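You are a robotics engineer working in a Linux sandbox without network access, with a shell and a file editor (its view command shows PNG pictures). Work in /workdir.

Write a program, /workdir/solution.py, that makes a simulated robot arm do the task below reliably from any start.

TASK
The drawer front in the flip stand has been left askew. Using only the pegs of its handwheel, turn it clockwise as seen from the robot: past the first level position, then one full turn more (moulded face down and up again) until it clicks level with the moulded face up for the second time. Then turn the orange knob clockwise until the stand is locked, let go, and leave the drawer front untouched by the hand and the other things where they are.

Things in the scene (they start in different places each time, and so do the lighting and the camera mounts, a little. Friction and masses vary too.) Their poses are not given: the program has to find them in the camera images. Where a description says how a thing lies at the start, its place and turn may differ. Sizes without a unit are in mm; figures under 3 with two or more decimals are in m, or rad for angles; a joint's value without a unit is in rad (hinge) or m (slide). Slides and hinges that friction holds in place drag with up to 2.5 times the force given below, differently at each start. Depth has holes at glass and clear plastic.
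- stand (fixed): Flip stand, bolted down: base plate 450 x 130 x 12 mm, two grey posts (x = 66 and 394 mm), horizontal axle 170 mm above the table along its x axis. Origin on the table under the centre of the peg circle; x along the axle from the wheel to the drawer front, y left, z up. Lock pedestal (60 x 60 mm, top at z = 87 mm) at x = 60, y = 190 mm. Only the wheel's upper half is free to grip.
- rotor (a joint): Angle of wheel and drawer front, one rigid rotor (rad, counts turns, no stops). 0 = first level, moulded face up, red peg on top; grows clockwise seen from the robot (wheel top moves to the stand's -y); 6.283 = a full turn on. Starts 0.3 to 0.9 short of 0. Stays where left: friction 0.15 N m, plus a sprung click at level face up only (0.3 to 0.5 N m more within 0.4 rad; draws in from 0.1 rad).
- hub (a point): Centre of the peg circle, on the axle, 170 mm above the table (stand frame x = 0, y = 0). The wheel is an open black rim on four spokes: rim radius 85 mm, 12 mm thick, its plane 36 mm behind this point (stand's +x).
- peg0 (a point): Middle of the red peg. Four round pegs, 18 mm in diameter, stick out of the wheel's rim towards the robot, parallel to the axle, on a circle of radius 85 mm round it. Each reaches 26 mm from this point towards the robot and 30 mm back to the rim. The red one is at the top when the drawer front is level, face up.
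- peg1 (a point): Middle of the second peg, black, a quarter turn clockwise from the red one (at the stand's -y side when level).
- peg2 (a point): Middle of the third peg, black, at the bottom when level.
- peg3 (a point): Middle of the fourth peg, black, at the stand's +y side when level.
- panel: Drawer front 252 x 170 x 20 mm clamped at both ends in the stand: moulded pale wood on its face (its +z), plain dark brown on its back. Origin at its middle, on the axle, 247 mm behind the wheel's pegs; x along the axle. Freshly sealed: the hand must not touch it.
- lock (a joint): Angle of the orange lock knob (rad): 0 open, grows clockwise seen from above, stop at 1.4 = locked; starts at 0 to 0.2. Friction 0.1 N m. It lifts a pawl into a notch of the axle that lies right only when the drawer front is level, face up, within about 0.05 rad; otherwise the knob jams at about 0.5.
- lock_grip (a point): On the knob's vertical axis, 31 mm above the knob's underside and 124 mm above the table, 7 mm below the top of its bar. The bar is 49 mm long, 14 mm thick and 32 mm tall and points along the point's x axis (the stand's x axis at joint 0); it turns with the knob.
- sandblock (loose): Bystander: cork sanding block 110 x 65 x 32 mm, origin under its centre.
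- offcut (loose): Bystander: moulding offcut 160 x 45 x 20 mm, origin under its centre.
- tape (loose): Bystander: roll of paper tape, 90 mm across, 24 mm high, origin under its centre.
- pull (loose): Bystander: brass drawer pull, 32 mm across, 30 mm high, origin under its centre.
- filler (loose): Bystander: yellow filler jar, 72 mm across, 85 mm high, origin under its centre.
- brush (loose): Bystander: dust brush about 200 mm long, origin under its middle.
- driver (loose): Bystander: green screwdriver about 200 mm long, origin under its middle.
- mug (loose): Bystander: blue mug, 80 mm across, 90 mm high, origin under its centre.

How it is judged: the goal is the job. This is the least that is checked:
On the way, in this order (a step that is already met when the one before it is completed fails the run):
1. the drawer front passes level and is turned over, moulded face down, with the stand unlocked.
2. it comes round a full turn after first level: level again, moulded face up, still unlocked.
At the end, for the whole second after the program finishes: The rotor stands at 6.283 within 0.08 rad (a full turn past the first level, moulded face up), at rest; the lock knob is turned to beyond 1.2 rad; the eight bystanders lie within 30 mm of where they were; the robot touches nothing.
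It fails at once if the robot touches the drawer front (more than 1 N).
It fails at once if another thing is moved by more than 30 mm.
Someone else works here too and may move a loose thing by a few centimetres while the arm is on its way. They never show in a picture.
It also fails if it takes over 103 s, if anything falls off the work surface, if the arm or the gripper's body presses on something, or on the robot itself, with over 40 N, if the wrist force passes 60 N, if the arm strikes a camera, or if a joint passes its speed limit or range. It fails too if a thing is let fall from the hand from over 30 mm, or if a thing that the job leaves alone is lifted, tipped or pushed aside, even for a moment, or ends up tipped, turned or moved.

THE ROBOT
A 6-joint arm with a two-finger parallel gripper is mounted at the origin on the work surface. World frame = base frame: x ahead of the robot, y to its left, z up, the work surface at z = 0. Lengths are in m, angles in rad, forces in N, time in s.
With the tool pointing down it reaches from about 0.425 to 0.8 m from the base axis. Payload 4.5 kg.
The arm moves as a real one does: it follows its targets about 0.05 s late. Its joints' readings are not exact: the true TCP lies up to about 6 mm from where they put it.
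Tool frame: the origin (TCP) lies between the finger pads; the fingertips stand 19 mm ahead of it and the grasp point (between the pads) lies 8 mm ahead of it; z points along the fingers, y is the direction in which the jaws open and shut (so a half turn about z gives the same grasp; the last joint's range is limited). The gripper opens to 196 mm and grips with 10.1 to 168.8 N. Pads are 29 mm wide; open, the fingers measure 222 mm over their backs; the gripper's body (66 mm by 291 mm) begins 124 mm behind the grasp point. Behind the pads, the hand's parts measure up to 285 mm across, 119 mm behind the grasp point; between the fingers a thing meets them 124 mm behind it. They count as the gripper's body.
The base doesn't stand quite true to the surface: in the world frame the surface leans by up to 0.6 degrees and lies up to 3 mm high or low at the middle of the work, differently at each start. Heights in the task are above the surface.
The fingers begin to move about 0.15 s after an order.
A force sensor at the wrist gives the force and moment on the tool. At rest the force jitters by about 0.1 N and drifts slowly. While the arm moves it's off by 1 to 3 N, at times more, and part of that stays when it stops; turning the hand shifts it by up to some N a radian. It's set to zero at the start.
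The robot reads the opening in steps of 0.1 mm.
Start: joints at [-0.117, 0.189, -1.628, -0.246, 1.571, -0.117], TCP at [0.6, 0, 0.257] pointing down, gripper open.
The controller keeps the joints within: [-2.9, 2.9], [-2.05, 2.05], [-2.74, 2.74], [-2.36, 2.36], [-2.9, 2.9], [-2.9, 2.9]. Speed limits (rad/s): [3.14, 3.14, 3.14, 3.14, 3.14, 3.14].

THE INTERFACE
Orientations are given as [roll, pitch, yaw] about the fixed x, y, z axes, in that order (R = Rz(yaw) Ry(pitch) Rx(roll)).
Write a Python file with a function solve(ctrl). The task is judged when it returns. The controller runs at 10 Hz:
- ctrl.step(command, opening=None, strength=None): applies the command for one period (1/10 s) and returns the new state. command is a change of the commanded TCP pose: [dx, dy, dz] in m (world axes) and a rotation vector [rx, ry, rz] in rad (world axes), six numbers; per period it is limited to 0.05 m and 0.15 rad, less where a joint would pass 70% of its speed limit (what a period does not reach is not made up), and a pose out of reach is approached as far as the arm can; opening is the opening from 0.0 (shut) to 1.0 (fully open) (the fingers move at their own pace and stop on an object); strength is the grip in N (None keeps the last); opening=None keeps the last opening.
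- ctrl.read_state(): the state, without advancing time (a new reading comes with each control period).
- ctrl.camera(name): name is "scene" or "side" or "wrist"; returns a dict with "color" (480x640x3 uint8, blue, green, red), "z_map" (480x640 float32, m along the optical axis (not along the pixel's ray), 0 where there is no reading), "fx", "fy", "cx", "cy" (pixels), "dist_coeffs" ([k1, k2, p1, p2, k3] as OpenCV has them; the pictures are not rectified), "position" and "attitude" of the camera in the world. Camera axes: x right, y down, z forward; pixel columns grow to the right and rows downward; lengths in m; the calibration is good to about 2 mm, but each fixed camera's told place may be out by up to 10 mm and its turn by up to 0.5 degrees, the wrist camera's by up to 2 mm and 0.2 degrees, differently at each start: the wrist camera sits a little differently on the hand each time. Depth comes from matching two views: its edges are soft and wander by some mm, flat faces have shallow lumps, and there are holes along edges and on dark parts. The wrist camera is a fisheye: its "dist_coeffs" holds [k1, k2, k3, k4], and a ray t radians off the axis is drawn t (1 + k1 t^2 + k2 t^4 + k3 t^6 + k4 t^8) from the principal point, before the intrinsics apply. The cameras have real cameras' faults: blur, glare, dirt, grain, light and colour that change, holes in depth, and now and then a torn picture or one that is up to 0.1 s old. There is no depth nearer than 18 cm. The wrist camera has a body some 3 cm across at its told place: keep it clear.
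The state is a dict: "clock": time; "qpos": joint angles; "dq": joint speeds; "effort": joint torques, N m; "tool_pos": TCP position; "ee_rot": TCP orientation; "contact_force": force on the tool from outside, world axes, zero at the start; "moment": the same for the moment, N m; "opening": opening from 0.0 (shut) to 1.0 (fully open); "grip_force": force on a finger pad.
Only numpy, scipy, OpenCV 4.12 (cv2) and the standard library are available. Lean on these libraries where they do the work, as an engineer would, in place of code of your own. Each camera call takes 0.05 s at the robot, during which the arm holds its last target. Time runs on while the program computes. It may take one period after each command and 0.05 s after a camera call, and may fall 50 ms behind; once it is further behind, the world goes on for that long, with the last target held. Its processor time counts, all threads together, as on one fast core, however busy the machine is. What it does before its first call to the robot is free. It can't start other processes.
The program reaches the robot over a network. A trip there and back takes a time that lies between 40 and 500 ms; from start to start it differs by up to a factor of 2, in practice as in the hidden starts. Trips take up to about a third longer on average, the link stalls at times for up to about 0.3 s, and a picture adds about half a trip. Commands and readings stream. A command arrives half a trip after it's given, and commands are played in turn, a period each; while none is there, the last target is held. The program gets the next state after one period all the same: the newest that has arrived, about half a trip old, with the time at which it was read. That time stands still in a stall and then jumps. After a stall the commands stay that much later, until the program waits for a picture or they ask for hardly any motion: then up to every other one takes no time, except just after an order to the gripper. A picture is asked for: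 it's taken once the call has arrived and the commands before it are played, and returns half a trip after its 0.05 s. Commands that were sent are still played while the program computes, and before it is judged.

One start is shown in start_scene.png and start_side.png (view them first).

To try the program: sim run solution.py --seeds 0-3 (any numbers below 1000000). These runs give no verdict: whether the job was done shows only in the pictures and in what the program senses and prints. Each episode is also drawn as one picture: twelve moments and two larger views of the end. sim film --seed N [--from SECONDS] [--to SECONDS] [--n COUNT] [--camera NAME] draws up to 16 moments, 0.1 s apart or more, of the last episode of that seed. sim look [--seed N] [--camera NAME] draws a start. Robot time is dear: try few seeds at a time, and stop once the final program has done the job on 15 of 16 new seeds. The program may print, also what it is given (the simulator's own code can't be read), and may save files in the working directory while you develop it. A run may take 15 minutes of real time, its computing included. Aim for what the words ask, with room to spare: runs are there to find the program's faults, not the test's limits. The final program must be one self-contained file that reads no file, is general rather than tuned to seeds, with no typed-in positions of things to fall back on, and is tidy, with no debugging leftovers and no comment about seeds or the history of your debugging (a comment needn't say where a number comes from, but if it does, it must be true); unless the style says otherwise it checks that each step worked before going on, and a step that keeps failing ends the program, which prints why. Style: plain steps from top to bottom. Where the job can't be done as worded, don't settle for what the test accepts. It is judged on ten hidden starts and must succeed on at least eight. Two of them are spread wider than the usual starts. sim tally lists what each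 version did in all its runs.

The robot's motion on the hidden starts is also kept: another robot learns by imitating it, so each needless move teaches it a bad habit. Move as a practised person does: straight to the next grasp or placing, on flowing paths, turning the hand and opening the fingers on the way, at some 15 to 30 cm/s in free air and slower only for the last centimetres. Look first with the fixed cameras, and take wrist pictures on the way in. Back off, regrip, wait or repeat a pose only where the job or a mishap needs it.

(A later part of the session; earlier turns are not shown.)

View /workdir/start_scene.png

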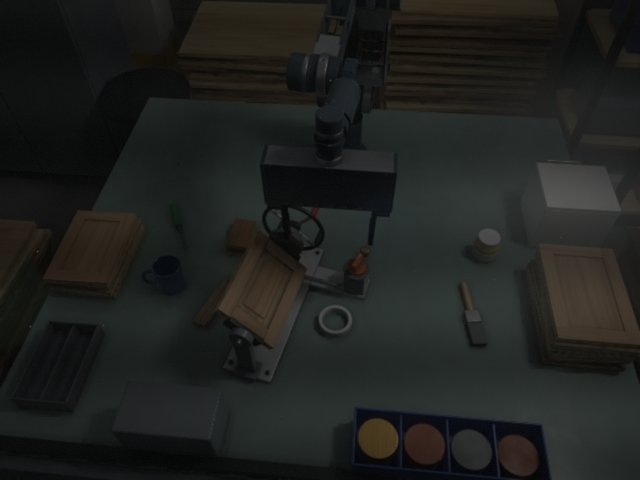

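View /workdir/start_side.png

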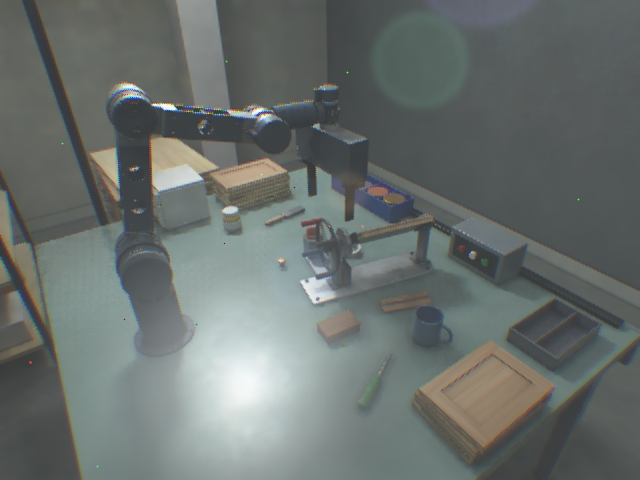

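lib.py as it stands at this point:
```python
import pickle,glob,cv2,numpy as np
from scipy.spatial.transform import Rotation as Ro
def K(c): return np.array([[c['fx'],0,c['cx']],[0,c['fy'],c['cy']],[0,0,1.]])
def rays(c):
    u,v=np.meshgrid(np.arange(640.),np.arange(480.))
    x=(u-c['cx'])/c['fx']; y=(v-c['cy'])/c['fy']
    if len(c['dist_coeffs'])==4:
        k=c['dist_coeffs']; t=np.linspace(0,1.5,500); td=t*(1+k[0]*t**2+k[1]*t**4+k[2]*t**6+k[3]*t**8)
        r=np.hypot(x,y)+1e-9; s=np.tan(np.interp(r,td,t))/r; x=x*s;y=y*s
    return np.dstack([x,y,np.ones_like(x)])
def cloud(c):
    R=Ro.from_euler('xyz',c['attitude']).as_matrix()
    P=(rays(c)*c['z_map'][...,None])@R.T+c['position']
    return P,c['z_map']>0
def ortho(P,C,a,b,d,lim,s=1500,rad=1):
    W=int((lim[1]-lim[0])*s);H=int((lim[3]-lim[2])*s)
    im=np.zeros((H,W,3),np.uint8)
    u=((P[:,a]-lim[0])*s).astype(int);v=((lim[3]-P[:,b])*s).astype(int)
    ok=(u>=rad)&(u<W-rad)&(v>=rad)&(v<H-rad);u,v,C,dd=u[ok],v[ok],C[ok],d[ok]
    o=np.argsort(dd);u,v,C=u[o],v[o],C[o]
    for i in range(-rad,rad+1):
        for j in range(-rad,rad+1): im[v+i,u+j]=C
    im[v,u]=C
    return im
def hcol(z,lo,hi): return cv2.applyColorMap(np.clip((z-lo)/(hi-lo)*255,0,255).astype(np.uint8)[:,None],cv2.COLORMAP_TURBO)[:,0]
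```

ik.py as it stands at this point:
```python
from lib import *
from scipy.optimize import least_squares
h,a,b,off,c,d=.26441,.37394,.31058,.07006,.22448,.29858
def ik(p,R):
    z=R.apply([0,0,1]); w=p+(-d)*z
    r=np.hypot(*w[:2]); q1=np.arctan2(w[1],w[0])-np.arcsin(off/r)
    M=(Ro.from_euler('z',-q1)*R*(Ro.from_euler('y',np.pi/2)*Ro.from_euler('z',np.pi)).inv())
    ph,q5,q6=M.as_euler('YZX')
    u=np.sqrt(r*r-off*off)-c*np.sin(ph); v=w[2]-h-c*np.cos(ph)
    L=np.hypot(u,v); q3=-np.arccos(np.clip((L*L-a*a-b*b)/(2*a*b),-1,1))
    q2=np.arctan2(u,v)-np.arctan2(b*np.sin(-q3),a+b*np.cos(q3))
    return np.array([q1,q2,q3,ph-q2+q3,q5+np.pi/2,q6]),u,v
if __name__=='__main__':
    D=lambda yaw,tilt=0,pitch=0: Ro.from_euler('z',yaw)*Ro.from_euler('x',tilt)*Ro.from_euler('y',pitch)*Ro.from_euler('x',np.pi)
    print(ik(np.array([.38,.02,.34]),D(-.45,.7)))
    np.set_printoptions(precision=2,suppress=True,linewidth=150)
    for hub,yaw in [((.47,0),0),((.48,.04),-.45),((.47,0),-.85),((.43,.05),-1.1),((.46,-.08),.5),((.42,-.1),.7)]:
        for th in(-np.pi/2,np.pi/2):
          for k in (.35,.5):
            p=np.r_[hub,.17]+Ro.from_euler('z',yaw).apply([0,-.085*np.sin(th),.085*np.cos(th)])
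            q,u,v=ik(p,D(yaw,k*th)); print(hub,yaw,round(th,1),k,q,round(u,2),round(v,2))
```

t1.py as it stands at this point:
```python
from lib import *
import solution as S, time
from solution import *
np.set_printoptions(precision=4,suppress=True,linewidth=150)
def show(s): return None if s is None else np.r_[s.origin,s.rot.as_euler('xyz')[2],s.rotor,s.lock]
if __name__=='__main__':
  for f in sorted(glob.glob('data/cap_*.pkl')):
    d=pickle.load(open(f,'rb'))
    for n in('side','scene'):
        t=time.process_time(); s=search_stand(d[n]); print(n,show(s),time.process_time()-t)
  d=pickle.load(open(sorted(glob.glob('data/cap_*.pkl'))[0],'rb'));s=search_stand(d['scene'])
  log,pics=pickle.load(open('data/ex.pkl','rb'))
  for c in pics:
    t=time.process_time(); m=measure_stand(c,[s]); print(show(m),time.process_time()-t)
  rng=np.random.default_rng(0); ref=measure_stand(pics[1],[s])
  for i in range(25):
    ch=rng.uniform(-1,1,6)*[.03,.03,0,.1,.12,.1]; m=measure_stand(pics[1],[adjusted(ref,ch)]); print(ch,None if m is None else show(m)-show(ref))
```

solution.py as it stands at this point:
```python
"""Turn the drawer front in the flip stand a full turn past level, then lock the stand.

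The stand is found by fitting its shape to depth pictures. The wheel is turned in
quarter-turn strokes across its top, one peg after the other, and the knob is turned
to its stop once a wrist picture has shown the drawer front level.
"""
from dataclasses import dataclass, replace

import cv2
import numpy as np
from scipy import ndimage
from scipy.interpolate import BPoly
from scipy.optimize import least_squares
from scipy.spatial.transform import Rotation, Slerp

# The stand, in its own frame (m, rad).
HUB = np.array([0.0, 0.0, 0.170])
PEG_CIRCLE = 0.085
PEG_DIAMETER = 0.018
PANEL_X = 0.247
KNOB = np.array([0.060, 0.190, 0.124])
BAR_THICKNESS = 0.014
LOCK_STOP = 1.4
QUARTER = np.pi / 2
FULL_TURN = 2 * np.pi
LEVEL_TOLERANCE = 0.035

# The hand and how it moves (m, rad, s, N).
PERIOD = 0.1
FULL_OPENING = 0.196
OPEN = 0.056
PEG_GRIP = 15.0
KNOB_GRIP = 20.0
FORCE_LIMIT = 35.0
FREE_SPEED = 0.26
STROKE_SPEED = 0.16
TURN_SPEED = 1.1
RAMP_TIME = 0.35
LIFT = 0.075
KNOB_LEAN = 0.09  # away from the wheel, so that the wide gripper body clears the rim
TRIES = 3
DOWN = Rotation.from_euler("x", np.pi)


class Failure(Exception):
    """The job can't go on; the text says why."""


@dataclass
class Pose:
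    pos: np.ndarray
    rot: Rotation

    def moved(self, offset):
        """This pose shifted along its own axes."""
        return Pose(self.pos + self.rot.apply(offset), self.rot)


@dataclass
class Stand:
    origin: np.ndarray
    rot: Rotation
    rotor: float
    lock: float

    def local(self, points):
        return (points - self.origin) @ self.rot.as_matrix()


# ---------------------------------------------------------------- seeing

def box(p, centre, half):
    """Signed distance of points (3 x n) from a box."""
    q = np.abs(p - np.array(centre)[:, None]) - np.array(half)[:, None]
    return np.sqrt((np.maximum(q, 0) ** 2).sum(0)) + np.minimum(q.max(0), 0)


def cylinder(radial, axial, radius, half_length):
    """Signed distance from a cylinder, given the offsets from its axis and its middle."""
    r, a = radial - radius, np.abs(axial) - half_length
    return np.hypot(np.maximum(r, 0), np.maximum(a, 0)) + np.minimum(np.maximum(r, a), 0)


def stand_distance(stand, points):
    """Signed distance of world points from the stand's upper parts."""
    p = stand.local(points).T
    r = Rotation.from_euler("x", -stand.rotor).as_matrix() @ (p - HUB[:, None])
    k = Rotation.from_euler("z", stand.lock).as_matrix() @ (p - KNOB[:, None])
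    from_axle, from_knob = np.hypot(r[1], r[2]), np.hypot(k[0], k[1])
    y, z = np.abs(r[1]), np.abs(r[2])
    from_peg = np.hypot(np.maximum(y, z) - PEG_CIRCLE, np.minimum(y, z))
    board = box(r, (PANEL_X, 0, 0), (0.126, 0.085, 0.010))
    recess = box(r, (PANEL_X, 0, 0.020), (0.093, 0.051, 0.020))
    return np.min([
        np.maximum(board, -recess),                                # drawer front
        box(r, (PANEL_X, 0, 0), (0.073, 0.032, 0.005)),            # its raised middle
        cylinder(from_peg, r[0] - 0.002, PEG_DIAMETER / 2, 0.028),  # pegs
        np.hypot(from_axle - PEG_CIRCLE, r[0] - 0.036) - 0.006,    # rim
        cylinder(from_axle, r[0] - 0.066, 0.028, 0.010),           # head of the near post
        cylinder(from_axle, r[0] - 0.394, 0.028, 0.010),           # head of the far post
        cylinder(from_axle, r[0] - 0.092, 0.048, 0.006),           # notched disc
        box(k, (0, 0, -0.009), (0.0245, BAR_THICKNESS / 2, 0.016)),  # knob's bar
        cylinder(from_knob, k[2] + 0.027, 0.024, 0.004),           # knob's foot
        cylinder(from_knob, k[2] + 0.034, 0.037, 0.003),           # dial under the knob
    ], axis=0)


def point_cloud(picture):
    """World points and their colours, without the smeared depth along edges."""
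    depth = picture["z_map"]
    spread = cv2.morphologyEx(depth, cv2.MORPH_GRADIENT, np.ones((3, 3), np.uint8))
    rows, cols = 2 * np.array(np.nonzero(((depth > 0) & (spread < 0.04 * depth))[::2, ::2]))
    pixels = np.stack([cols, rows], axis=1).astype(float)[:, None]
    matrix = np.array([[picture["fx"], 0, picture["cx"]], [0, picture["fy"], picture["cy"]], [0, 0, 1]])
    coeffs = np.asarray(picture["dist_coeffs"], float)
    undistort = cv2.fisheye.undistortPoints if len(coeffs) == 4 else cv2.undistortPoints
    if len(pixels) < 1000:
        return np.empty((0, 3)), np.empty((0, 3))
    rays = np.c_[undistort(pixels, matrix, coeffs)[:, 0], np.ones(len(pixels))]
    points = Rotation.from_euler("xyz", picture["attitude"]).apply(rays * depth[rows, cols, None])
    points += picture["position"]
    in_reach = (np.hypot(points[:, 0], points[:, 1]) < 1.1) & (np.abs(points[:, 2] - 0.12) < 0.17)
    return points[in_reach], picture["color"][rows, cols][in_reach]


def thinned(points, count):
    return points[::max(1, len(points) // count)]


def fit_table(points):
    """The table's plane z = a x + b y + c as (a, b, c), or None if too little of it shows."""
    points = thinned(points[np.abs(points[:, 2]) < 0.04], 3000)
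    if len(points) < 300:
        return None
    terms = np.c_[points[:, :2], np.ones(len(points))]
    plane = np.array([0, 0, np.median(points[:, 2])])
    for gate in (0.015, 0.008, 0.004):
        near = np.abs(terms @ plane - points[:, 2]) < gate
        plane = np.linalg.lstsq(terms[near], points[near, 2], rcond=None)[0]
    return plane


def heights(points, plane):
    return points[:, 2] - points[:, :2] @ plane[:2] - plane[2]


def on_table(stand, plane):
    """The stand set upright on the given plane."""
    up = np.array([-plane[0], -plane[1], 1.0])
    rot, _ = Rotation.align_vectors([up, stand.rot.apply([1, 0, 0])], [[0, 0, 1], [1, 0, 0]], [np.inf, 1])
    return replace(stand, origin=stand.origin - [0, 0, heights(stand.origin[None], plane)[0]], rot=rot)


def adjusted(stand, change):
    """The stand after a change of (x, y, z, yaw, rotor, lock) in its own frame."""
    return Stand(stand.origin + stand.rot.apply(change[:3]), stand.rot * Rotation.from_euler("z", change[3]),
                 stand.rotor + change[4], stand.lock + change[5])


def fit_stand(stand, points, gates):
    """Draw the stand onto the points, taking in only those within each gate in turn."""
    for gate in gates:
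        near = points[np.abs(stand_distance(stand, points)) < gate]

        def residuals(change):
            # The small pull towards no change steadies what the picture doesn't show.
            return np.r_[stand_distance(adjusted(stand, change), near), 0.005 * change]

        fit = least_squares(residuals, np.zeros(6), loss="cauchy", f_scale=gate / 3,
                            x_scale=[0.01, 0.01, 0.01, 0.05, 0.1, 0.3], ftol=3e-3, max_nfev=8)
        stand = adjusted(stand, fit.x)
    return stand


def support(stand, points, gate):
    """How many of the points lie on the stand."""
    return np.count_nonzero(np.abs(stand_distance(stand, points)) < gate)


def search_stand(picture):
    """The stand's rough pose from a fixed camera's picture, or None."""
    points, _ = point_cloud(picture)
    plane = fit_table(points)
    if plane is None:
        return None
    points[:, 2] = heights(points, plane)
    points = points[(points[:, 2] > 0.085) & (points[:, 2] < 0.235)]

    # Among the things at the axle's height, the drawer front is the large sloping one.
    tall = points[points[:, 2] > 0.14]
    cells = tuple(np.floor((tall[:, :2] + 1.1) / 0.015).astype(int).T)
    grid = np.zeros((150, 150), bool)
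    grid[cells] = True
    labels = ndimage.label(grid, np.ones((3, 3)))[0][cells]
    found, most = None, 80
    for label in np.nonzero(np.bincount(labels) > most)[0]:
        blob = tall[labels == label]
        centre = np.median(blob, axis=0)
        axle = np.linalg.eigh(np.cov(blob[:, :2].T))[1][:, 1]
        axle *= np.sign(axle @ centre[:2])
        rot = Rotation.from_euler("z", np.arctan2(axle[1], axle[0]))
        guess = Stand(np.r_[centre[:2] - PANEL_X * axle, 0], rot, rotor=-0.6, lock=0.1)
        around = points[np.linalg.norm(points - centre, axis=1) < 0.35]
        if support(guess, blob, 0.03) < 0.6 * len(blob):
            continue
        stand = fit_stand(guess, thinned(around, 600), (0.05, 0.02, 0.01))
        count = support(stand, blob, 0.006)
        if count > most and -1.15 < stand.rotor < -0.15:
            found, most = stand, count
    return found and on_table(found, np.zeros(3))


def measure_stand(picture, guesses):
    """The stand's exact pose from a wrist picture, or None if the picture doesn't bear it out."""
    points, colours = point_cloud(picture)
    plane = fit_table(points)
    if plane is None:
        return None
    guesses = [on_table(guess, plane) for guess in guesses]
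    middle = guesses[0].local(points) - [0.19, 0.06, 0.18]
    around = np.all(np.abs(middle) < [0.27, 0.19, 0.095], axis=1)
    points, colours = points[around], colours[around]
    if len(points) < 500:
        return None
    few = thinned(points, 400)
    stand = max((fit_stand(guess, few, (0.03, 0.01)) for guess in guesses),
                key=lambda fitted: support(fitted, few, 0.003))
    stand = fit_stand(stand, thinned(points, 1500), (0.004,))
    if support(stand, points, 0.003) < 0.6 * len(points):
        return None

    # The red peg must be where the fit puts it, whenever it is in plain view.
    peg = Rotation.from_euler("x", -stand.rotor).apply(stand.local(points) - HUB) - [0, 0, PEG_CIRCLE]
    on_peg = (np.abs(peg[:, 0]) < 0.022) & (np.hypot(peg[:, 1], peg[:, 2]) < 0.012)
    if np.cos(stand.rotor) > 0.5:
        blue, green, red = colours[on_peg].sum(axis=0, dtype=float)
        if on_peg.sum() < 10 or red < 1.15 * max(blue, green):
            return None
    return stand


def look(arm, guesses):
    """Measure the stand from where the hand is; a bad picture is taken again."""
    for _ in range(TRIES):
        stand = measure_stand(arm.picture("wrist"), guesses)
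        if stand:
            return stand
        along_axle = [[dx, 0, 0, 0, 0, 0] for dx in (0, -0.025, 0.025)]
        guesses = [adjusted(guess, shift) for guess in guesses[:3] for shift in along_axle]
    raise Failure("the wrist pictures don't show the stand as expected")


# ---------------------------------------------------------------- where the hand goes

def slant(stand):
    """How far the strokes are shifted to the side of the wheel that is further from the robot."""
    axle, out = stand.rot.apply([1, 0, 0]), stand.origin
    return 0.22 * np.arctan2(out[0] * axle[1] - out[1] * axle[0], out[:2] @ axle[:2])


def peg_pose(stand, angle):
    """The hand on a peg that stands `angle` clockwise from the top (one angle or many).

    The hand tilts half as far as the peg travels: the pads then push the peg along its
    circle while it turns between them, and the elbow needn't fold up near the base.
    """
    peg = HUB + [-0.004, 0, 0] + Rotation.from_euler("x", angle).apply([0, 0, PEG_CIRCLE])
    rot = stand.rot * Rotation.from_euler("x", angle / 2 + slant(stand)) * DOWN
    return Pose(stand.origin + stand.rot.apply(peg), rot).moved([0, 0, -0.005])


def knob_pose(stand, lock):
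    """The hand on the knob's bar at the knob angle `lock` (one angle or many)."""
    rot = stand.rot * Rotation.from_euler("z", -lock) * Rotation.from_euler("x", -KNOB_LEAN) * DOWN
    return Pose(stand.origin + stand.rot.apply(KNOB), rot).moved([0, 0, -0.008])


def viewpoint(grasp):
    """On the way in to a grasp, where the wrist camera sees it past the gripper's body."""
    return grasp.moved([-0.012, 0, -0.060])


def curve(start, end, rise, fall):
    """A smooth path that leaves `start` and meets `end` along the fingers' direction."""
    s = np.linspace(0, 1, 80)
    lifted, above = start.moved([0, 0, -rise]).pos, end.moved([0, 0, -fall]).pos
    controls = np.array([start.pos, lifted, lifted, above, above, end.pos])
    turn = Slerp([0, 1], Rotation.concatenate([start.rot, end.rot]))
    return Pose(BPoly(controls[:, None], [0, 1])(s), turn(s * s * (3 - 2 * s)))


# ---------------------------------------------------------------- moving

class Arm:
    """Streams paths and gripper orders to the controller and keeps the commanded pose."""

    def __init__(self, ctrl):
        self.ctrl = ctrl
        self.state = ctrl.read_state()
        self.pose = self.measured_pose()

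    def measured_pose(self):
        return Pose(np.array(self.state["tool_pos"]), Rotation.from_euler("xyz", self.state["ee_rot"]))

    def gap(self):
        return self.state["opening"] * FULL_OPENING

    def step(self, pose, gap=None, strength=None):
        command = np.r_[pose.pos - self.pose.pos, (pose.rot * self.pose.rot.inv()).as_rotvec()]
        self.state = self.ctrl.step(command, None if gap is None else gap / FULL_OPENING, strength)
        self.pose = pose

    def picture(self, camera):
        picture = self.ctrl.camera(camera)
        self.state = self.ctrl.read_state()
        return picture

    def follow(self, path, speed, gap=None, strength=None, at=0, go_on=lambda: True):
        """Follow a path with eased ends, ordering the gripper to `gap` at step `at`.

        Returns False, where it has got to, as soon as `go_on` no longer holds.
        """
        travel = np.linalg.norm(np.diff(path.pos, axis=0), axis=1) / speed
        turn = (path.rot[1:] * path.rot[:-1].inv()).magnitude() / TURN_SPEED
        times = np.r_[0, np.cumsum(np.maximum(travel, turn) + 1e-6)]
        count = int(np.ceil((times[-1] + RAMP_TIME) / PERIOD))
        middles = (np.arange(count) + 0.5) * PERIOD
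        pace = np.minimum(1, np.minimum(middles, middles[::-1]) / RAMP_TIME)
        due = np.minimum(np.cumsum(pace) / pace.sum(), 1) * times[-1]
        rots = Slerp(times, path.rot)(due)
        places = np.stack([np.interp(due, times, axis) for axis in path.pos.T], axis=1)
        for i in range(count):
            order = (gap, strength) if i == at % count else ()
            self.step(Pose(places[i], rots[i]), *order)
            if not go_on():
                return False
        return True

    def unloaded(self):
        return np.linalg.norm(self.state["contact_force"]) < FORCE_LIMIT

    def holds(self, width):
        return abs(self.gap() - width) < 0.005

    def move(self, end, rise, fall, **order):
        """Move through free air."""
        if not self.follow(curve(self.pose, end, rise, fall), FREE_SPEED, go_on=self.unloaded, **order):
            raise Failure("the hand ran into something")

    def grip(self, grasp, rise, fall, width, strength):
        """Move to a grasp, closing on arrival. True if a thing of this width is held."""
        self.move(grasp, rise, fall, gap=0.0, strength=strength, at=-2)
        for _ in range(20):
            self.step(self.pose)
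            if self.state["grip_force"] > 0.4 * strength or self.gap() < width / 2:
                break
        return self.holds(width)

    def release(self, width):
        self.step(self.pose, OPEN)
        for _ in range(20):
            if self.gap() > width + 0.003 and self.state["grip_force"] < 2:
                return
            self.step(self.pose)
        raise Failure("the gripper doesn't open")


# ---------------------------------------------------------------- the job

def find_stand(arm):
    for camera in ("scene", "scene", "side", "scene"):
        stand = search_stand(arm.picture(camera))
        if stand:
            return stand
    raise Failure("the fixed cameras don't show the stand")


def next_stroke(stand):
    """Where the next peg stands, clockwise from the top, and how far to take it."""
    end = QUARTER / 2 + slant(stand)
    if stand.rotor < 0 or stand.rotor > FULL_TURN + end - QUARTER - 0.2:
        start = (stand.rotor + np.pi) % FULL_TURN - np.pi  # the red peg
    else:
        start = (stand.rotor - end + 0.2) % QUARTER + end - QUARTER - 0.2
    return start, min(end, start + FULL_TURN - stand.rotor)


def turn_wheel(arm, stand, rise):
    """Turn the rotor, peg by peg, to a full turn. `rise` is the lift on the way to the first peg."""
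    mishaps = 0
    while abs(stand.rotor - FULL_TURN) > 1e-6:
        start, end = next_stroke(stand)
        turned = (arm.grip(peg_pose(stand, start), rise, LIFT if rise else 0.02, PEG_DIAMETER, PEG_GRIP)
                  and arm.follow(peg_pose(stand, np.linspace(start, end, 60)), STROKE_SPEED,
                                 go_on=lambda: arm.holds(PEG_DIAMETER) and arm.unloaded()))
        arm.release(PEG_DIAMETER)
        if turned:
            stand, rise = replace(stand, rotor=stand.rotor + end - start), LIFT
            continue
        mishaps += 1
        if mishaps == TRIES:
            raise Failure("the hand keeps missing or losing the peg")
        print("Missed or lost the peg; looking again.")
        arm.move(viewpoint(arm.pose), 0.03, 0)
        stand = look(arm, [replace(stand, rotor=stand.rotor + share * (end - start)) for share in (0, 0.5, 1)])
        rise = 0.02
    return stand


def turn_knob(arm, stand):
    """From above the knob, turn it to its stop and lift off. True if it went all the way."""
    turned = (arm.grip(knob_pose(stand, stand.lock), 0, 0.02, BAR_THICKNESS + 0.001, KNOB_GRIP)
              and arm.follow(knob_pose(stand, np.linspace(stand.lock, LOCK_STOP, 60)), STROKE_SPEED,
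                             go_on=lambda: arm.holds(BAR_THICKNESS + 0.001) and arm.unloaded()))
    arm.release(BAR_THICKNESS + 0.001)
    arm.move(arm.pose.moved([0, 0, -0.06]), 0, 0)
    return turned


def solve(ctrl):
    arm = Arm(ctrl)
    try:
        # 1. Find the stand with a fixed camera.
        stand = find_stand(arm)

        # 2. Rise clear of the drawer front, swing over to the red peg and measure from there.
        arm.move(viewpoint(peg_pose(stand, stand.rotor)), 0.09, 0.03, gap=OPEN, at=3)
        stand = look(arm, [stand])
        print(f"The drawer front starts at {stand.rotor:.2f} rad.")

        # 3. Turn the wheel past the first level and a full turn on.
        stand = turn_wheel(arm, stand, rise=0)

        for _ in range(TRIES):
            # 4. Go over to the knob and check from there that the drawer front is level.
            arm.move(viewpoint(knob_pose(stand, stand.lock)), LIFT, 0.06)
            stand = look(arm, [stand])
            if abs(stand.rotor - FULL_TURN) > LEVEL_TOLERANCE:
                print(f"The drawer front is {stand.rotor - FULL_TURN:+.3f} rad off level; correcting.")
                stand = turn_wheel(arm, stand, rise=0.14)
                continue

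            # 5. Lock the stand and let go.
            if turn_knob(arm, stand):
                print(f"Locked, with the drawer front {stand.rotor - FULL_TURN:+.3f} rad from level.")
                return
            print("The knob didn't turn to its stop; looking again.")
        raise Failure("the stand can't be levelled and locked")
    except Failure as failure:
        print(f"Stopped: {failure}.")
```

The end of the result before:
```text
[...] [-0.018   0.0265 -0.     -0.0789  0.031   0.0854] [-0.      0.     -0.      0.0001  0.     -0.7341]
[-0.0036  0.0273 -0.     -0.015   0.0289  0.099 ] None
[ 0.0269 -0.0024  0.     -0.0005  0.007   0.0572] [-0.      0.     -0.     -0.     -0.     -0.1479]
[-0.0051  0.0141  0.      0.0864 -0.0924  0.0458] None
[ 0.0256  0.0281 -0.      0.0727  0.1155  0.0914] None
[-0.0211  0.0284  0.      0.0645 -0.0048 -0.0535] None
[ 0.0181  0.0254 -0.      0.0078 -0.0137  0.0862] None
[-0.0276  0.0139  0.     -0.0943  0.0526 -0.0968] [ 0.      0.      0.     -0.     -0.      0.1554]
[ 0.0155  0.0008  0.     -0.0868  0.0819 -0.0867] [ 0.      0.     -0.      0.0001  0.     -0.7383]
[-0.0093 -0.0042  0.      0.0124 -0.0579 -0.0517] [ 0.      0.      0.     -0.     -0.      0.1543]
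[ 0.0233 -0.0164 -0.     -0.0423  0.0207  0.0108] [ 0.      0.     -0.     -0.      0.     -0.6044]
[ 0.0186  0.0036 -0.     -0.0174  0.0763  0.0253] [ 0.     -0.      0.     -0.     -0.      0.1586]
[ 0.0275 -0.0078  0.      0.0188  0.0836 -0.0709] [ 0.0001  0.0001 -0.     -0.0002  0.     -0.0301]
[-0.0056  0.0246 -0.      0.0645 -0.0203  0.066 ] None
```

```bash
cd /workdir; python3 - <<'E'
s=open('solution.py').read()
a=s.index('def adjusted('); b=s.index('def support(')
s=s[:a]+'''def adjusted(stand, x=0.0, y=0.0, yaw=0.0, rotor=0.0, z=0.0):
    """The stand after a small change, given in its own frame."""
    return Stand(stand.origin + stand.rot.apply([x, y, z]), stand.rot * Rotation.from_euler("z", yaw),
                 stand.rotor + rotor, stand.lock)


def fit_stand(stand, points, gates, free_height=False):
    """Draw the stand onto the points, taking in only those within each gate in turn."""
    scales = np.array([0.01, 0.01, 0.05, 0.1] + [0.01] * free_height)
    for gate in gates:
        near = points[np.abs(stand_distance(stand, points)) < gate]
        if len(near) < 20:
            break
        fit = least_squares(lambda change: stand_distance(adjusted(stand, *change), near), 0 * scales,
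                            loss="cauchy", f_scale=gate / 3, x_scale=scales, ftol=3e-3, max_nfev=8)
        stand = adjusted(stand, *fit.x)
    return stand


def knob_angle(stand, points):
    """The knob's angle from the long axis of its bar's top, or the last known one if that is hidden."""
    p = stand.local(points) - KNOB
    top = p[(np.hypot(p[:, 0], p[:, 1]) < 0.03) & (np.abs(p[:, 2] - 0.007) < 0.005), :2]
    if len(top) < 30:
        return stand.lock
    along = np.linalg.eigh(np.cov(top.T))[1][:, 1]
    angle = (-np.arctan2(along[1], along[0]) + 0.8) % np.pi - 0.8
    return float(np.clip(angle, 0, LOCK_STOP))


'''+s[b:]
s=s.replace("thinned(points, 1500), (0.004,))","thinned(points, 1500), (0.004,), free_height=True)")
s=s.replace("few, (0.03, 0.01))","few, (0.04, 0.015, 0.008))")
s=s.replace("""            return None
    return stand

""","""            return None
    return replace(stand, lock=knob_angle(stand, points))

""")
s=s.replace("""        along_axle = [[dx, 0, 0, 0, 0, 0] for dx in (0, -0.025, 0.025)]
        guesses = [adjusted(guess, shift) for guess in guesses[:3] for shift in along_axle]
""","""        guesses = guesses + [adjusted(guesses[0], *shift) for shift in np.random.default_rng(len(guesses)).uniform(-0.03, 0.03, (4, 2))]
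""")
open('solution.py','w').write(s)
s=open('t1.py').read()
s=s.replace("('side','scene')","('side','wrist','scene')").replace("rng.uniform(-1,1,6)*[.03,.03,0,.1,.12,.1]","rng.uniform(-1,1,4)*[.03,.03,.1,.12]").replace("adjusted(ref,ch)","adjusted(ref,*ch)")
open('t1.py','w').write(s)
E
OMP_NUM_THREADS=1 OPENBLAS_NUM_THREADS=1 python3 t1.py
```

```text
side None 0.1220646769999999
wrist [ 0.4526  0.0487  0.     -0.4583 -0.6061  0.1   ] 0.057232497999999965
scene [ 0.4459  0.0542  0.     -0.4756 -0.5977  0.1   ] 0.21409588899999998
side None 0.12203797299999997
wrist [ 0.5045  0.0061  0.      0.4364 -0.8753  0.1   ] 0.09720572999999999
scene [ 0.504   0.0113  0.      0.4212 -0.8798  0.1   ] 0.218938796
[ 0.4529  0.0513  0.0068 -0.4584 -0.6068  0.0782] 0.10364057100000013
[ 0.4546  0.0523  0.0078 -0.4562 -0.606   0.0987] 0.08160533699999983
[ 0.4512  0.0493  0.0034 -0.4578 -0.6088  0.1   ] 0.07541139100000005
[ 0.4537  0.0513  0.0066 -0.4557 -0.6084  0.1   ] 0.08797809999999995
[ 0.4532  0.0512  0.0068 -0.4543 -0.6134  0.1653] 0.09603270599999991
[ 0.4532  0.0529  0.0074 -0.459  -0.6073  0.1373] 0.10156936200000022
[ 0.4557  0.0503  0.0077 -0.4573 -0.6078  0.1   ] 0.06940844699999982
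[ 0.0082 -0.0138 -0.0918 -0.116 ] [ 0.  0. -0. -0.  0. -0.]
[0.0188 0.0248 0.0213 0.0551] None
[ 0.0026  0.0261  0.0632 -0.1193] None
[ 0.0214 -0.028   0.0459 -0.0778] [ 0.  0. -0. -0.  0. -0.]
[ 0.0218  0.0025 -0.0401 -0.0186] [ 0. -0. -0.  0.  0.  0.]
[-0.0283 -0.0225  0.0341  0.0353] [ 0.  0. -0. -0.  0. -0.]
[ 0.0069 -0.007   0.0994  0.1154] None
[ 0.0111  0.009   0.0377 -0.0267] None
[-0.0219  0.0133  0.0051 -0.0455] None
[-0.0008  0.0234  0.0868 -0.0341] None
[ 0.0043 -0.0107  0.0189 -0.0389] [ 0.  0. -0. -0.  0. -0.]
[-0.0065  0.0234 -0.0546  0.0296] [ 0.  0. -0. -0.  0. -0.]
[-0.025   0.02    0.0574 -0.0626] None
[ 0.0226 -0.0265 -0.0328 -0.0839] [-0.     -0.      0.      0.     -0.0004  0.    ]
[-0.003   0.0178 -0.0539 -0.1075] [ 0.  0. -0. -0.  0. -0.]
[-0.0057 -0.0181 -0.0818  0.0193] [ 0.  0. -0. -0.  0. -0.]
[-0.0121  0.0103 -0.0601  0.1061] [ 0.  0. -0. -0.  0. -0.]
[-0.0081 -0.0237  0.0258  0.1025] [ 0.  0. -0. -0.  0. -0.]
[-0.0036  0.0273 -0.     -0.0179] None
[ 0.0072  0.0297  0.0898 -0.0096] None
[ 0.0155 -0.0002  0.0059  0.0686] [ 0.  0. -0. -0.  0. -0.]
[-0.0051  0.0141  0.0422  0.1037] None
[-0.0231  0.0137  0.0855  0.1123] None
[-0.0291  0.0218  0.0962  0.1097] None
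[-0.0211  0.0284  0.078   0.0774] None
```

```bash
cd /workdir; python3 - <<'E'
s=open('solution.py').read()
s=s.replace("""    board = box(r, (PANEL_X, 0, 0), (0.126, 0.085, 0.010))
    recess = box(r, (PANEL_X, 0, 0.020), (0.093, 0.051, 0.020))
""","""    # The board is given extra depth on its underside, so that no point is drawn to the hidden face.
    face_up = np.cos(stand.rotor) > 0
    board = box(r, (PANEL_X, 0, -0.04 if face_up else 0.04), (0.126, 0.085, 0.050))
    if face_up:
        recess = box(r, (PANEL_X, 0, 0.020), (0.093, 0.051, 0.020))
        board = np.minimum(np.maximum(board, -recess), box(r, (PANEL_X, 0, -0.04), (0.073, 0.032, 0.045)))
""")
s=s.replace("""        np.maximum(board, -recess),                                # drawer front
        box(r, (PANEL_X, 0, 0), (0.073, 0.032, 0.005)),            # its raised middle
""","        board,\n")
open('solution.py','w').write(s)
E
OMP_NUM_THREADS=1 OPENBLAS_NUM_THREADS=1 python3 t1.py
cat > t2.py <<'E'
# offline dry run: joint ranges, joint speeds and clearances
from lib import *
from ik import ik
import solution as S
from solution import *
np.set_printoptions(precision=2,suppress=True,linewidth=170)
def hand(gap):
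    g=lambda *a:np.stack(np.meshgrid(*a),-1).reshape(-1,3)
    f=[]
    for z in np.arange(.019,-.112,-.004):
        t=.013+max(0,-z)*.2; w=.0145+max(0,-z)*.05
        for s in(1,-1): f.append(g(np.linspace(-w,w,5),s*(gap/2+np.linspace(0,t,3)),[z]))
    return np.vstack(f),g(np.linspace(-.033,.033,12),np.linspace(-.1455,.1455,40),[-.111])
def parts(st,P):
    p=st.local(P).T; r=Rotation.from_euler('x',-st.rotor).as_matrix()@(p-HUB[:,None]); y,z=np.abs(r[1:])
    k=Rotation.from_euler("z", st.lock).as_matrix() @ (p - KNOB[:, None])
    return [box(r,(.247,0,0),(.126,.085,.01)).min(),(np.hypot(np.hypot(y,z)-.085,r[0]-.036)-.006).min(),cylinder(np.hypot(np.maximum(y,z)-.085,np.minimum(y,z)),r[0]-.002,.009,.028).min(),box(k, (0, 0, -0.009), (0.0245,.007, 0.016)).min()]
class C:
    def __init__(s): s.p=np.array([.6,0,.257]);s.R=DOWN;s.log=[];s.gap=.196;s.tg=[.196]*3
    def read_state(s): return dict(tool_pos=s.p,ee_rot=s.R.as_euler('xyz'),opening=s.gap/.196,contact_force=np.zeros(3),grip_force=20*(s.gap<=.018))
    def step(s,c,o=None,f=None):
        s.p=s.p+c[:3];s.R=Rotation.from_rotvec(c[3:])*s.R; s.tg.append(s.tg[-1] if o is None else o*.196)
        s.gap=max(.0175,s.gap+np.clip(s.tg[-2]-s.gap,-.022,.022)); s.log.append((s.p,s.R,s.gap,s.st,s.tag)); return s.read_state()
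def run(hub,yaw,a,v=False):
    c=C(); st=Stand(np.r_[hub,0],Rotation.from_euler('z',yaw),a,.1); c.st=st; c.tag='first'
    S.find_stand=lambda arm:st
    S.look=lambda arm,g:g[0]
    S.print=lambda *a:None
    om,of,ons,otk=Arm.move,Arm.follow,S.next_stroke,S.turn_knob
    def ns(s): c.st=s;c.tag='wheel'; return ons(s)
    def fo(self,path,speed,*a,**k):
        if speed==STROKE_SPEED:
            t=c.tag;c.tag='stroke' if t=='wheel' else 'kturn'; r=of(self,path,speed,*a,**k); 
            if t=='wheel': b,e=ons(c.st); c.st=replace(c.st,rotor=c.st.rotor+e-b);c.tag='toknob'
            else: c.st=replace(c.st,lock=1.4);c.tag='off'
            return r
        return of(self,path,speed,*a,**k)
    S.next_stroke=ns;Arm.follow=fo; solve(c); S.next_stroke=ons;Arm.follow=of
    Q=np.unwrap([ik(l[0],l[1])[0] for l in c.log],axis=0); res={}
    for p,R,gap,s,tag in c.log:
        f,b=hand(gap); d=np.minimum(parts(s,R.apply(f)+p),parts(s,R.apply(b)+p))
        if gap<.05 or tag in('stroke',): d[2]=1
        if gap<.05: d[3]=1
        res[tag]=np.minimum(res.get(tag,1),d)
    dq=np.abs(np.diff(Q,axis=0))*10; i=dq.max(1).argmax()
    print(hub,yaw,a,'T',len(Q)/10,'q3min %.2f'%Q[:,2].min(),c.log[Q[:,2].argmin()][4],'q6',Q[:,5].max().round(2),'q4',Q[:,3].min().round(2),'dq',dq.max(0),c.log[i][4])
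    print('    ',{k:(v*1000).round().astype(int).tolist() for k,v in res.items()})
for h,y,a in[((.47,0),0,-.3),((.45,.05),-.45,-.9),((.47,0),-.85,-.6),((.43,.05),-1.1,-.9),((.55,.1),-1.1,-.3),((.46,-.08),.5,-.9),((.42,-.1),.7,-.3),((.42,.08),.6,-.9),((.56,-.1),.6,-.9)]: run(h,y,a)
E
python3 t2.py
```

```text
side None 0.06637602399999998
wrist [ 0.4526  0.0487  0.     -0.4583 -0.6061  0.1   ] 0.05065980700000006
scene [ 0.446   0.053   0.     -0.4755 -0.6062  0.1   ] 0.11594392399999998
side None 0.09044984600000006
wrist [ 0.5045  0.0061  0.      0.4364 -0.8753  0.1   ] 0.09677537599999997
scene [ 0.5045  0.0115  0.      0.4211 -0.8795  0.1   ] 0.263889312
[ 0.4529  0.0513  0.0068 -0.4584 -0.6068  0.0782] 0.1127473779999999
[ 0.4546  0.0523  0.0078 -0.4562 -0.606   0.0987] 0.11252555900000005
[ 0.4512  0.0493  0.0034 -0.4578 -0.6088  0.1   ] 0.055862595000000015
[ 0.4537  0.0513  0.0066 -0.4557 -0.6084  0.1   ] 0.06414763599999995
[ 0.4532  0.0512  0.0068 -0.4543 -0.6134  0.1653] 0.052560508000000006
[ 0.4532  0.0529  0.0074 -0.459  -0.6073  0.1373] 0.051353537999999865
[ 0.4557  0.0503  0.0077 -0.4573 -0.6078  0.1   ] 0.04202954499999989
[ 0.0082 -0.0138 -0.0918 -0.116 ] [ 0.  0. -0. -0.  0. -0.]
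[0.0188 0.0248 0.0213 0.0551] [ 0.  0. -0. -0.  0. -0.]
[ 0.0026  0.0261  0.0632 -0.1193] [ 0.  0. -0. -0.  0. -0.]
[ 0.0214 -0.028   0.0459 -0.0778] [ 0.  0. -0. -0.  0. -0.]
[ 0.0218  0.0025 -0.0401 -0.0186] [ 0. -0. -0.  0.  0.  0.]
[-0.0283 -0.0225  0.0341  0.0353] [ 0.  0. -0. -0.  0. -0.]
[ 0.0069 -0.007   0.0994  0.1154] [ 0.  0. -0. -0.  0. -0.]
[ 0.0111  0.009   0.0377 -0.0267] [ 0.  0. -0. -0.  0. -0.]
[-0.0219  0.0133  0.0051 -0.0455] [ 0.  0. -0. -0.  0. -0.]
[-0.0008  0.0234  0.0868 -0.0341] [ 0.  0. -0. -0.  0. -0.]
[ 0.0043 -0.0107  0.0189 -0.0389] [ 0.  0. -0. -0.  0. -0.]
[-0.0065  0.0234 -0.0546  0.0296] [ 0.  0. -0. -0.  0. -0.]
[-0.025   0.02    0.0574 -0.0626] [ 0.  0. -0. -0.  0. -0.]
[ 0.0226 -0.0265 -0.0328 -0.0839] [-0.     -0.      0.      0.     -0.0004  0.    ]
[-0.003   0.0178 -0.0539 -0.1075] [ 0.  0. -0. -0.  0. -0.]
[-0.0057 -0.0181 -0.0818  0.0193] [ 0.  0. -0. -0.  0. -0.]
[-0.0121  0.0103 -0.0601  0.1061] [ 0.  0. -0. -0.  0. -0.]
[-0.0081 -0.0237  0.0258  0.1025] [ 0.  0. -0. -0.  0. -0.]
[-0.0036  0.0273 -0.     -0.0179] [ 0.  0. -0. -0.  0. -0.]
[ 0.0072  0.0297  0.0898 -0.0096] [ 0.  0. -0. -0.  0. -0.]
[ 0.0155 -0.0002  0.0059  0.0686] [ 0.  0. -0. -0.  0. -0.]
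[-0.0051  0.0141  0.0422  0.1037] [ 0.  0. -0. -0.  0. -0.]
[-0.0231  0.0137  0.0855  0.1123] [ 0.  0. -0. -0.  0. -0.]
[-0.0291  0.0218  0.0962  0.1097] [-0.  0. -0. -0. -0. -0.]
[-0.0211  0.0284  0.078   0.0774] [ 0.  0. -0. -0.  0. -0.]
(0.47, 0) 0 -0.3 T 19.3 q3min -1.99 wheel q6 1.62 q4 -0.62 dq [1.11 0.59 0.6  0.7  0.98 1.12] wheel
     {'first': [42, 53, 45, 134], 'wheel': [110, 19, 19, 120], 'stroke': [110, 19, 1000, 1000], 'toknob': [76, 12, 19, 20], 'kturn': [82, 11, 1000, 1000], 'off': [97, 77, 73, 20]}
(0.45, 0.05) -0.45 -0.9 T 19.8 q3min -2.21 stroke q6 2.04 q4 -0.49 dq [1.18 1.1  1.15 0.97 0.99 1.29] first
     {'first': [9, 50, 45, 128], 'wheel': [110, 19, 19, 111], 'stroke': [110, 19, 1000, 1000], 'toknob': [76, 12, 19, 20], 'kturn': [82, 11, 1000, 1000], 'off': [97, 77, 73, 20]}
(0.47, 0) -0.85 -0.6 T 19.6 q3min -2.19 stroke q6 2.24 q4 -0.43 dq [0.9  1.42 1.84 1.42 0.77 1.36] wheel
     {'first': [57, 54, 45, 112], 'wheel': [110, 19, 19, 105], 'stroke': [110, 19, 1000, 1000], 'toknob': [76, 12, 19, 20], 'kturn': [82, 11, 1000, 1000], 'off': [97, 77, 73, 20]}
(0.43, 0.05) -1.1 -0.9 T 20.1 q3min -2.16 stroke q6 2.48 q4 -0.5 dq [0.53 1.8  2.53 1.77 0.48 1.31] wheel
     {'first': [86, 53, 45, 111], 'wheel': [110, 19, 19, 87], 'stroke': [110, 19, 1000, 1000], 'toknob': [76, 12, 19, 20], 'kturn': [82, 11, 1000, 1000], 'off': [97, 77, 73, 20]}
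(0.55, 0.1) -1.1 -0.3 T 19.6 q3min -1.85 stroke q6 2.55 q4 -0.28 dq [0.37 3.   5.76 3.58 0.32 1.38] stroke
     {'first': [39, 2, -3, 166], 'wheel': [111, 19, 19, 84], 'stroke': [110, 19, 1000, 1000], 'toknob': [76, 12, 19, 20], 'kturn': [82, 11, 1000, 1000], 'off': [97, 77, 73, 20]}
(0.46, -0.08) 0.5 -0.9 T 19.8 q3min -2.38 toknob q6 1.05 q4 -0.78 dq [0.86 1.27 1.5  1.46 0.74 1.04] wheel
     {'first': [26, 43, 45, 145], 'wheel': [110, 19, 19, 111], 'stroke': [110, 19, 1000, 1000], 'toknob': [76, 12, 19, 20], 'kturn': [82, 11, 1000, 1000], 'off': [97, 77, 73, 20]}
(0.42, -0.1) 0.7 -0.3 T 19.6 q3min -2.60 toknob q6 0.81 q4 -0.73 dq [0.72 1.48 1.81 1.52 0.43 1.21] wheel
     {'first': [46, 49, 45, 211], 'wheel': [110, 19, 19, 140], 'stroke': [110, 19, 1000, 1000], 'toknob': [76, 12, 19, 20], 'kturn': [82, 11, 1000, 1000], 'off': [97, 77, 73, 20]}
(0.42, 0.08) 0.6 -0.9 T 20.3 q3min -2.33 wheel q6 1.31 q4 -0.73 dq [1.18 1.01 0.96 1.06 0.97 1.15] wheel
     {'first': [13, 38, 45, 141], 'wheel': [110, 19, 19, 111], 'stroke': [110, 19, 1000, 1000], 'toknob': [76, 12, 19, 20], 'kturn': [82, 11, 1000, 1000], 'off': [97, 77, 73, 20]}
(0.56, -0.1) 0.6 -0.9 T 19.6 q3min -2.20 toknob q6 0.88 q4 -0.8 dq [0.61 2.   3.34 2.35 0.66 1.05] wheel
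     {'first': [76, -6, 9, 125], 'wheel': [110, 19, 19, 111], 'stroke': [110, 19, 1000, 1000], 'toknob': [76, 12, 19, 20], 'kturn': [82, 11, 1000, 1000], 'off': [97, 77, 73, 20]}
```

```bash
cd /workdir; python3 - <<'E'
s=open('solution.py').read()
a=s.index('def slant(');b=s.index('def peg_pose(')
s=s[:a]+'''def slant(stand):
    """How far to shift the strokes round the wheel, away from the base, if the stand is near and turned."""
    axle, out = stand.rot.apply([1, 0, 0]), stand.origin[:2]
    turned = np.arctan2(out[0] * axle[1] - out[1] * axle[0], out @ axle[:2])
    return turned * np.interp(np.linalg.norm(out), [0.42, 0.58], [0.2, -0.05])


'''+s[b:]
s=s.replace("angle / 2 + slant(stand)","TILT_SHARE * angle + slant(stand)").replace("LIFT = 0.075","LIFT = 0.07\nTILT_SHARE = 0.4")
s=s.replace("The hand tilts half as far as the peg travels","The hand tilts part of the way with the peg")
s=s.replace("0.09, 0.03, gap=OPEN, at=3","0.12, 0.03, gap=OPEN, at=3")
open('solution.py','w').write(s)
s=open('t2.py').read()
s=s.replace("res[tag]=np.min","if not res: res['start']=d\n        res[tag]=np.min")
open('t2.py','w').write(s)
E
python3 t2.py
cat > wrap.py <<'E'

# ---- dev wrapper
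import pickle as _pk, time as _tm
_solve=solve
class _W:
    def __init__(s,c): s.c=c; s.log=[]; s.pics=[]
    def read_state(s): return s.c.read_state()
    def step(s,cmd,o=None,f=None):
        st=s.c.step(cmd,o,f); s.log.append((cmd,o,f,st)); return st
    def camera(s,n):
        p=s.c.camera(n); s.pics.append((n,len(s.log),p)); return p
def solve(ctrl):
    w=_W(ctrl); global measure_stand, search_stand; fits=[]
    def rec(f):
        def g(*a):
            t=_tm.process_time(); r=f(*a)
            print('fit',None if r is None else np.round(np.r_[r.origin,r.rot.as_euler('xyz')[2],r.rotor,r.lock],4).tolist(),'cpu %.2f'%(_tm.process_time()-t))
            fits.append(None if r is None else (r.origin,r.rot.as_quat(),r.rotor,r.lock)); return r
        return g
    measure_stand=rec(measure_stand); search_stand=rec(search_stand)
    _solve(w)
    p=w.camera('wrist'); print('final'); measure_stand(p,[Stand(fits[-1][0],Rotation.from_quat(fits[-1][1]),fits[-1][2],1.3)]) if fits[-1] else None
    n='data/run_%d.pkl'%(_tm.time()*1000); _pk.dump((w.log,w.pics,fits),open(n,'wb')); print(n)
E
cat solution.py wrap.py > dev.py
```

```text
(0.47, 0) 0 -0.3 T 19.0 q3min -2.00 stroke q6 1.62 q4 -0.62 dq [1.05 0.6  0.72 0.73 0.89 1.08] wheel
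     {'start': [42, 81, 94, 134], 'first': [42, 53, 45, 134], 'wheel': [110, 19, 19, 120], 'stroke': [110, 19, 1000, 1000], 'toknob': [76, 12, 19, 20], 'kturn': [82, 11, 1000, 1000], 'off': [97, 77, 73, 20]}
(0.45, 0.05) -0.45 -0.9 T 19.5 q3min -2.21 stroke q6 2.04 q4 -0.49 dq [1.15 1.01 0.99 0.81 0.88 1.14] wheel
     {'start': [9, 70, 77, 128], 'first': [9, 47, 45, 128], 'wheel': [110, 19, 19, 111], 'stroke': [110, 19, 1000, 1000], 'toknob': [76, 12, 19, 20], 'kturn': [82, 11, 1000, 1000], 'off': [97, 77, 73, 20]}
(0.47, 0) -0.85 -0.6 T 19.3 q3min -2.25 stroke q6 2.24 q4 -0.43 dq [0.94 1.24 1.46 1.09 0.74 1.26] wheel
     {'start': [57, 83, 94, 112], 'first': [57, 51, 45, 112], 'wheel': [110, 19, 19, 112], 'stroke': [110, 19, 1000, 1000], 'toknob': [76, 12, 19, 20], 'kturn': [82, 11, 1000, 1000], 'off': [97, 77, 73, 20]}
(0.43, 0.05) -1.1 -0.9 T 19.6 q3min -2.19 toknob q6 2.48 q4 -0.5 dq [0.53 1.52 1.88 1.3  0.39 1.34] wheel
     {'start': [86, 85, 87, 111], 'first': [86, 50, 45, 111], 'wheel': [110, 19, 19, 104], 'stroke': [110, 19, 1000, 1000], 'toknob': [76, 12, 19, 20], 'kturn': [82, 11, 1000, 1000], 'off': [97, 77, 73, 20]}
(0.55, 0.1) -1.1 -0.3 T 19.2 q3min -2.38 stroke q6 2.55 q4 -0.92 dq [0.54 1.41 2.14 2.02 0.53 1.36] wheel
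     {'start': [39, 2, -3, 166], 'first': [39, 2, -3, 166], 'wheel': [110, 19, 19, 122], 'stroke': [110, 19, 1000, 1000], 'toknob': [76, 12, 19, 20], 'kturn': [82, 11, 1000, 1000], 'off': [97, 77, 73, 20]}
(0.46, -0.08) 0.5 -0.9 T 19.5 q3min -2.38 toknob q6 1.05 q4 -0.78 dq [0.86 1.12 1.27 1.38 0.69 1.04] wheel
     {'start': [26, 60, 70, 178], 'first': [26, 42, 45, 146], 'wheel': [110, 19, 19, 111], 'stroke': [110, 19, 1000, 1000], 'toknob': [76, 12, 19, 20], 'kturn': [82, 11, 1000, 1000], 'off': [97, 77, 73, 20]}
(0.42, -0.1) 0.7 -0.3 T 19.2 q3min -2.60 toknob q6 0.81 q4 -0.73 dq [0.76 1.36 1.55 1.41 0.4  1.17] wheel
     {'start': [46, 92, 102, 244], 'first': [46, 49, 45, 211], 'wheel': [110, 19, 19, 137], 'stroke': [110, 19, 1000, 1000], 'toknob': [76, 12, 15, 20], 'kturn': [82, 11, 1000, 1000], 'off': [97, 77, 73, 20]}
(0.42, 0.08) 0.6 -0.9 T 19.8 q3min -2.31 toknob q6 1.31 q4 -0.73 dq [1.13 0.92 0.94 1.04 0.83 1.11] wheel
     {'start': [13, 107, 118, 281], 'first': [13, 42, 45, 146], 'wheel': [110, 19, 19, 111], 'stroke': [110, 19, 1000, 1000], 'toknob': [76, 12, 19, 20], 'kturn': [82, 11, 1000, 1000], 'off': [97, 77, 73, 20]}
(0.56, -0.1) 0.6 -0.9 T 19.2 q3min -2.26 wheel q6 0.88 q4 -0.89 dq [0.73 1.1  1.64 1.75 0.75 1.05] wheel
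     {'start': [76, -6, 9, 125], 'first': [76, -6, 9, 125], 'wheel': [110, 19, 19, 111], 'stroke': [110, 19, 1000, 1000], 'toknob': [76, 12, 19, 20], 'kturn': [82, 11, 1000, 1000], 'off': [97, 77, 73, 20]}
```

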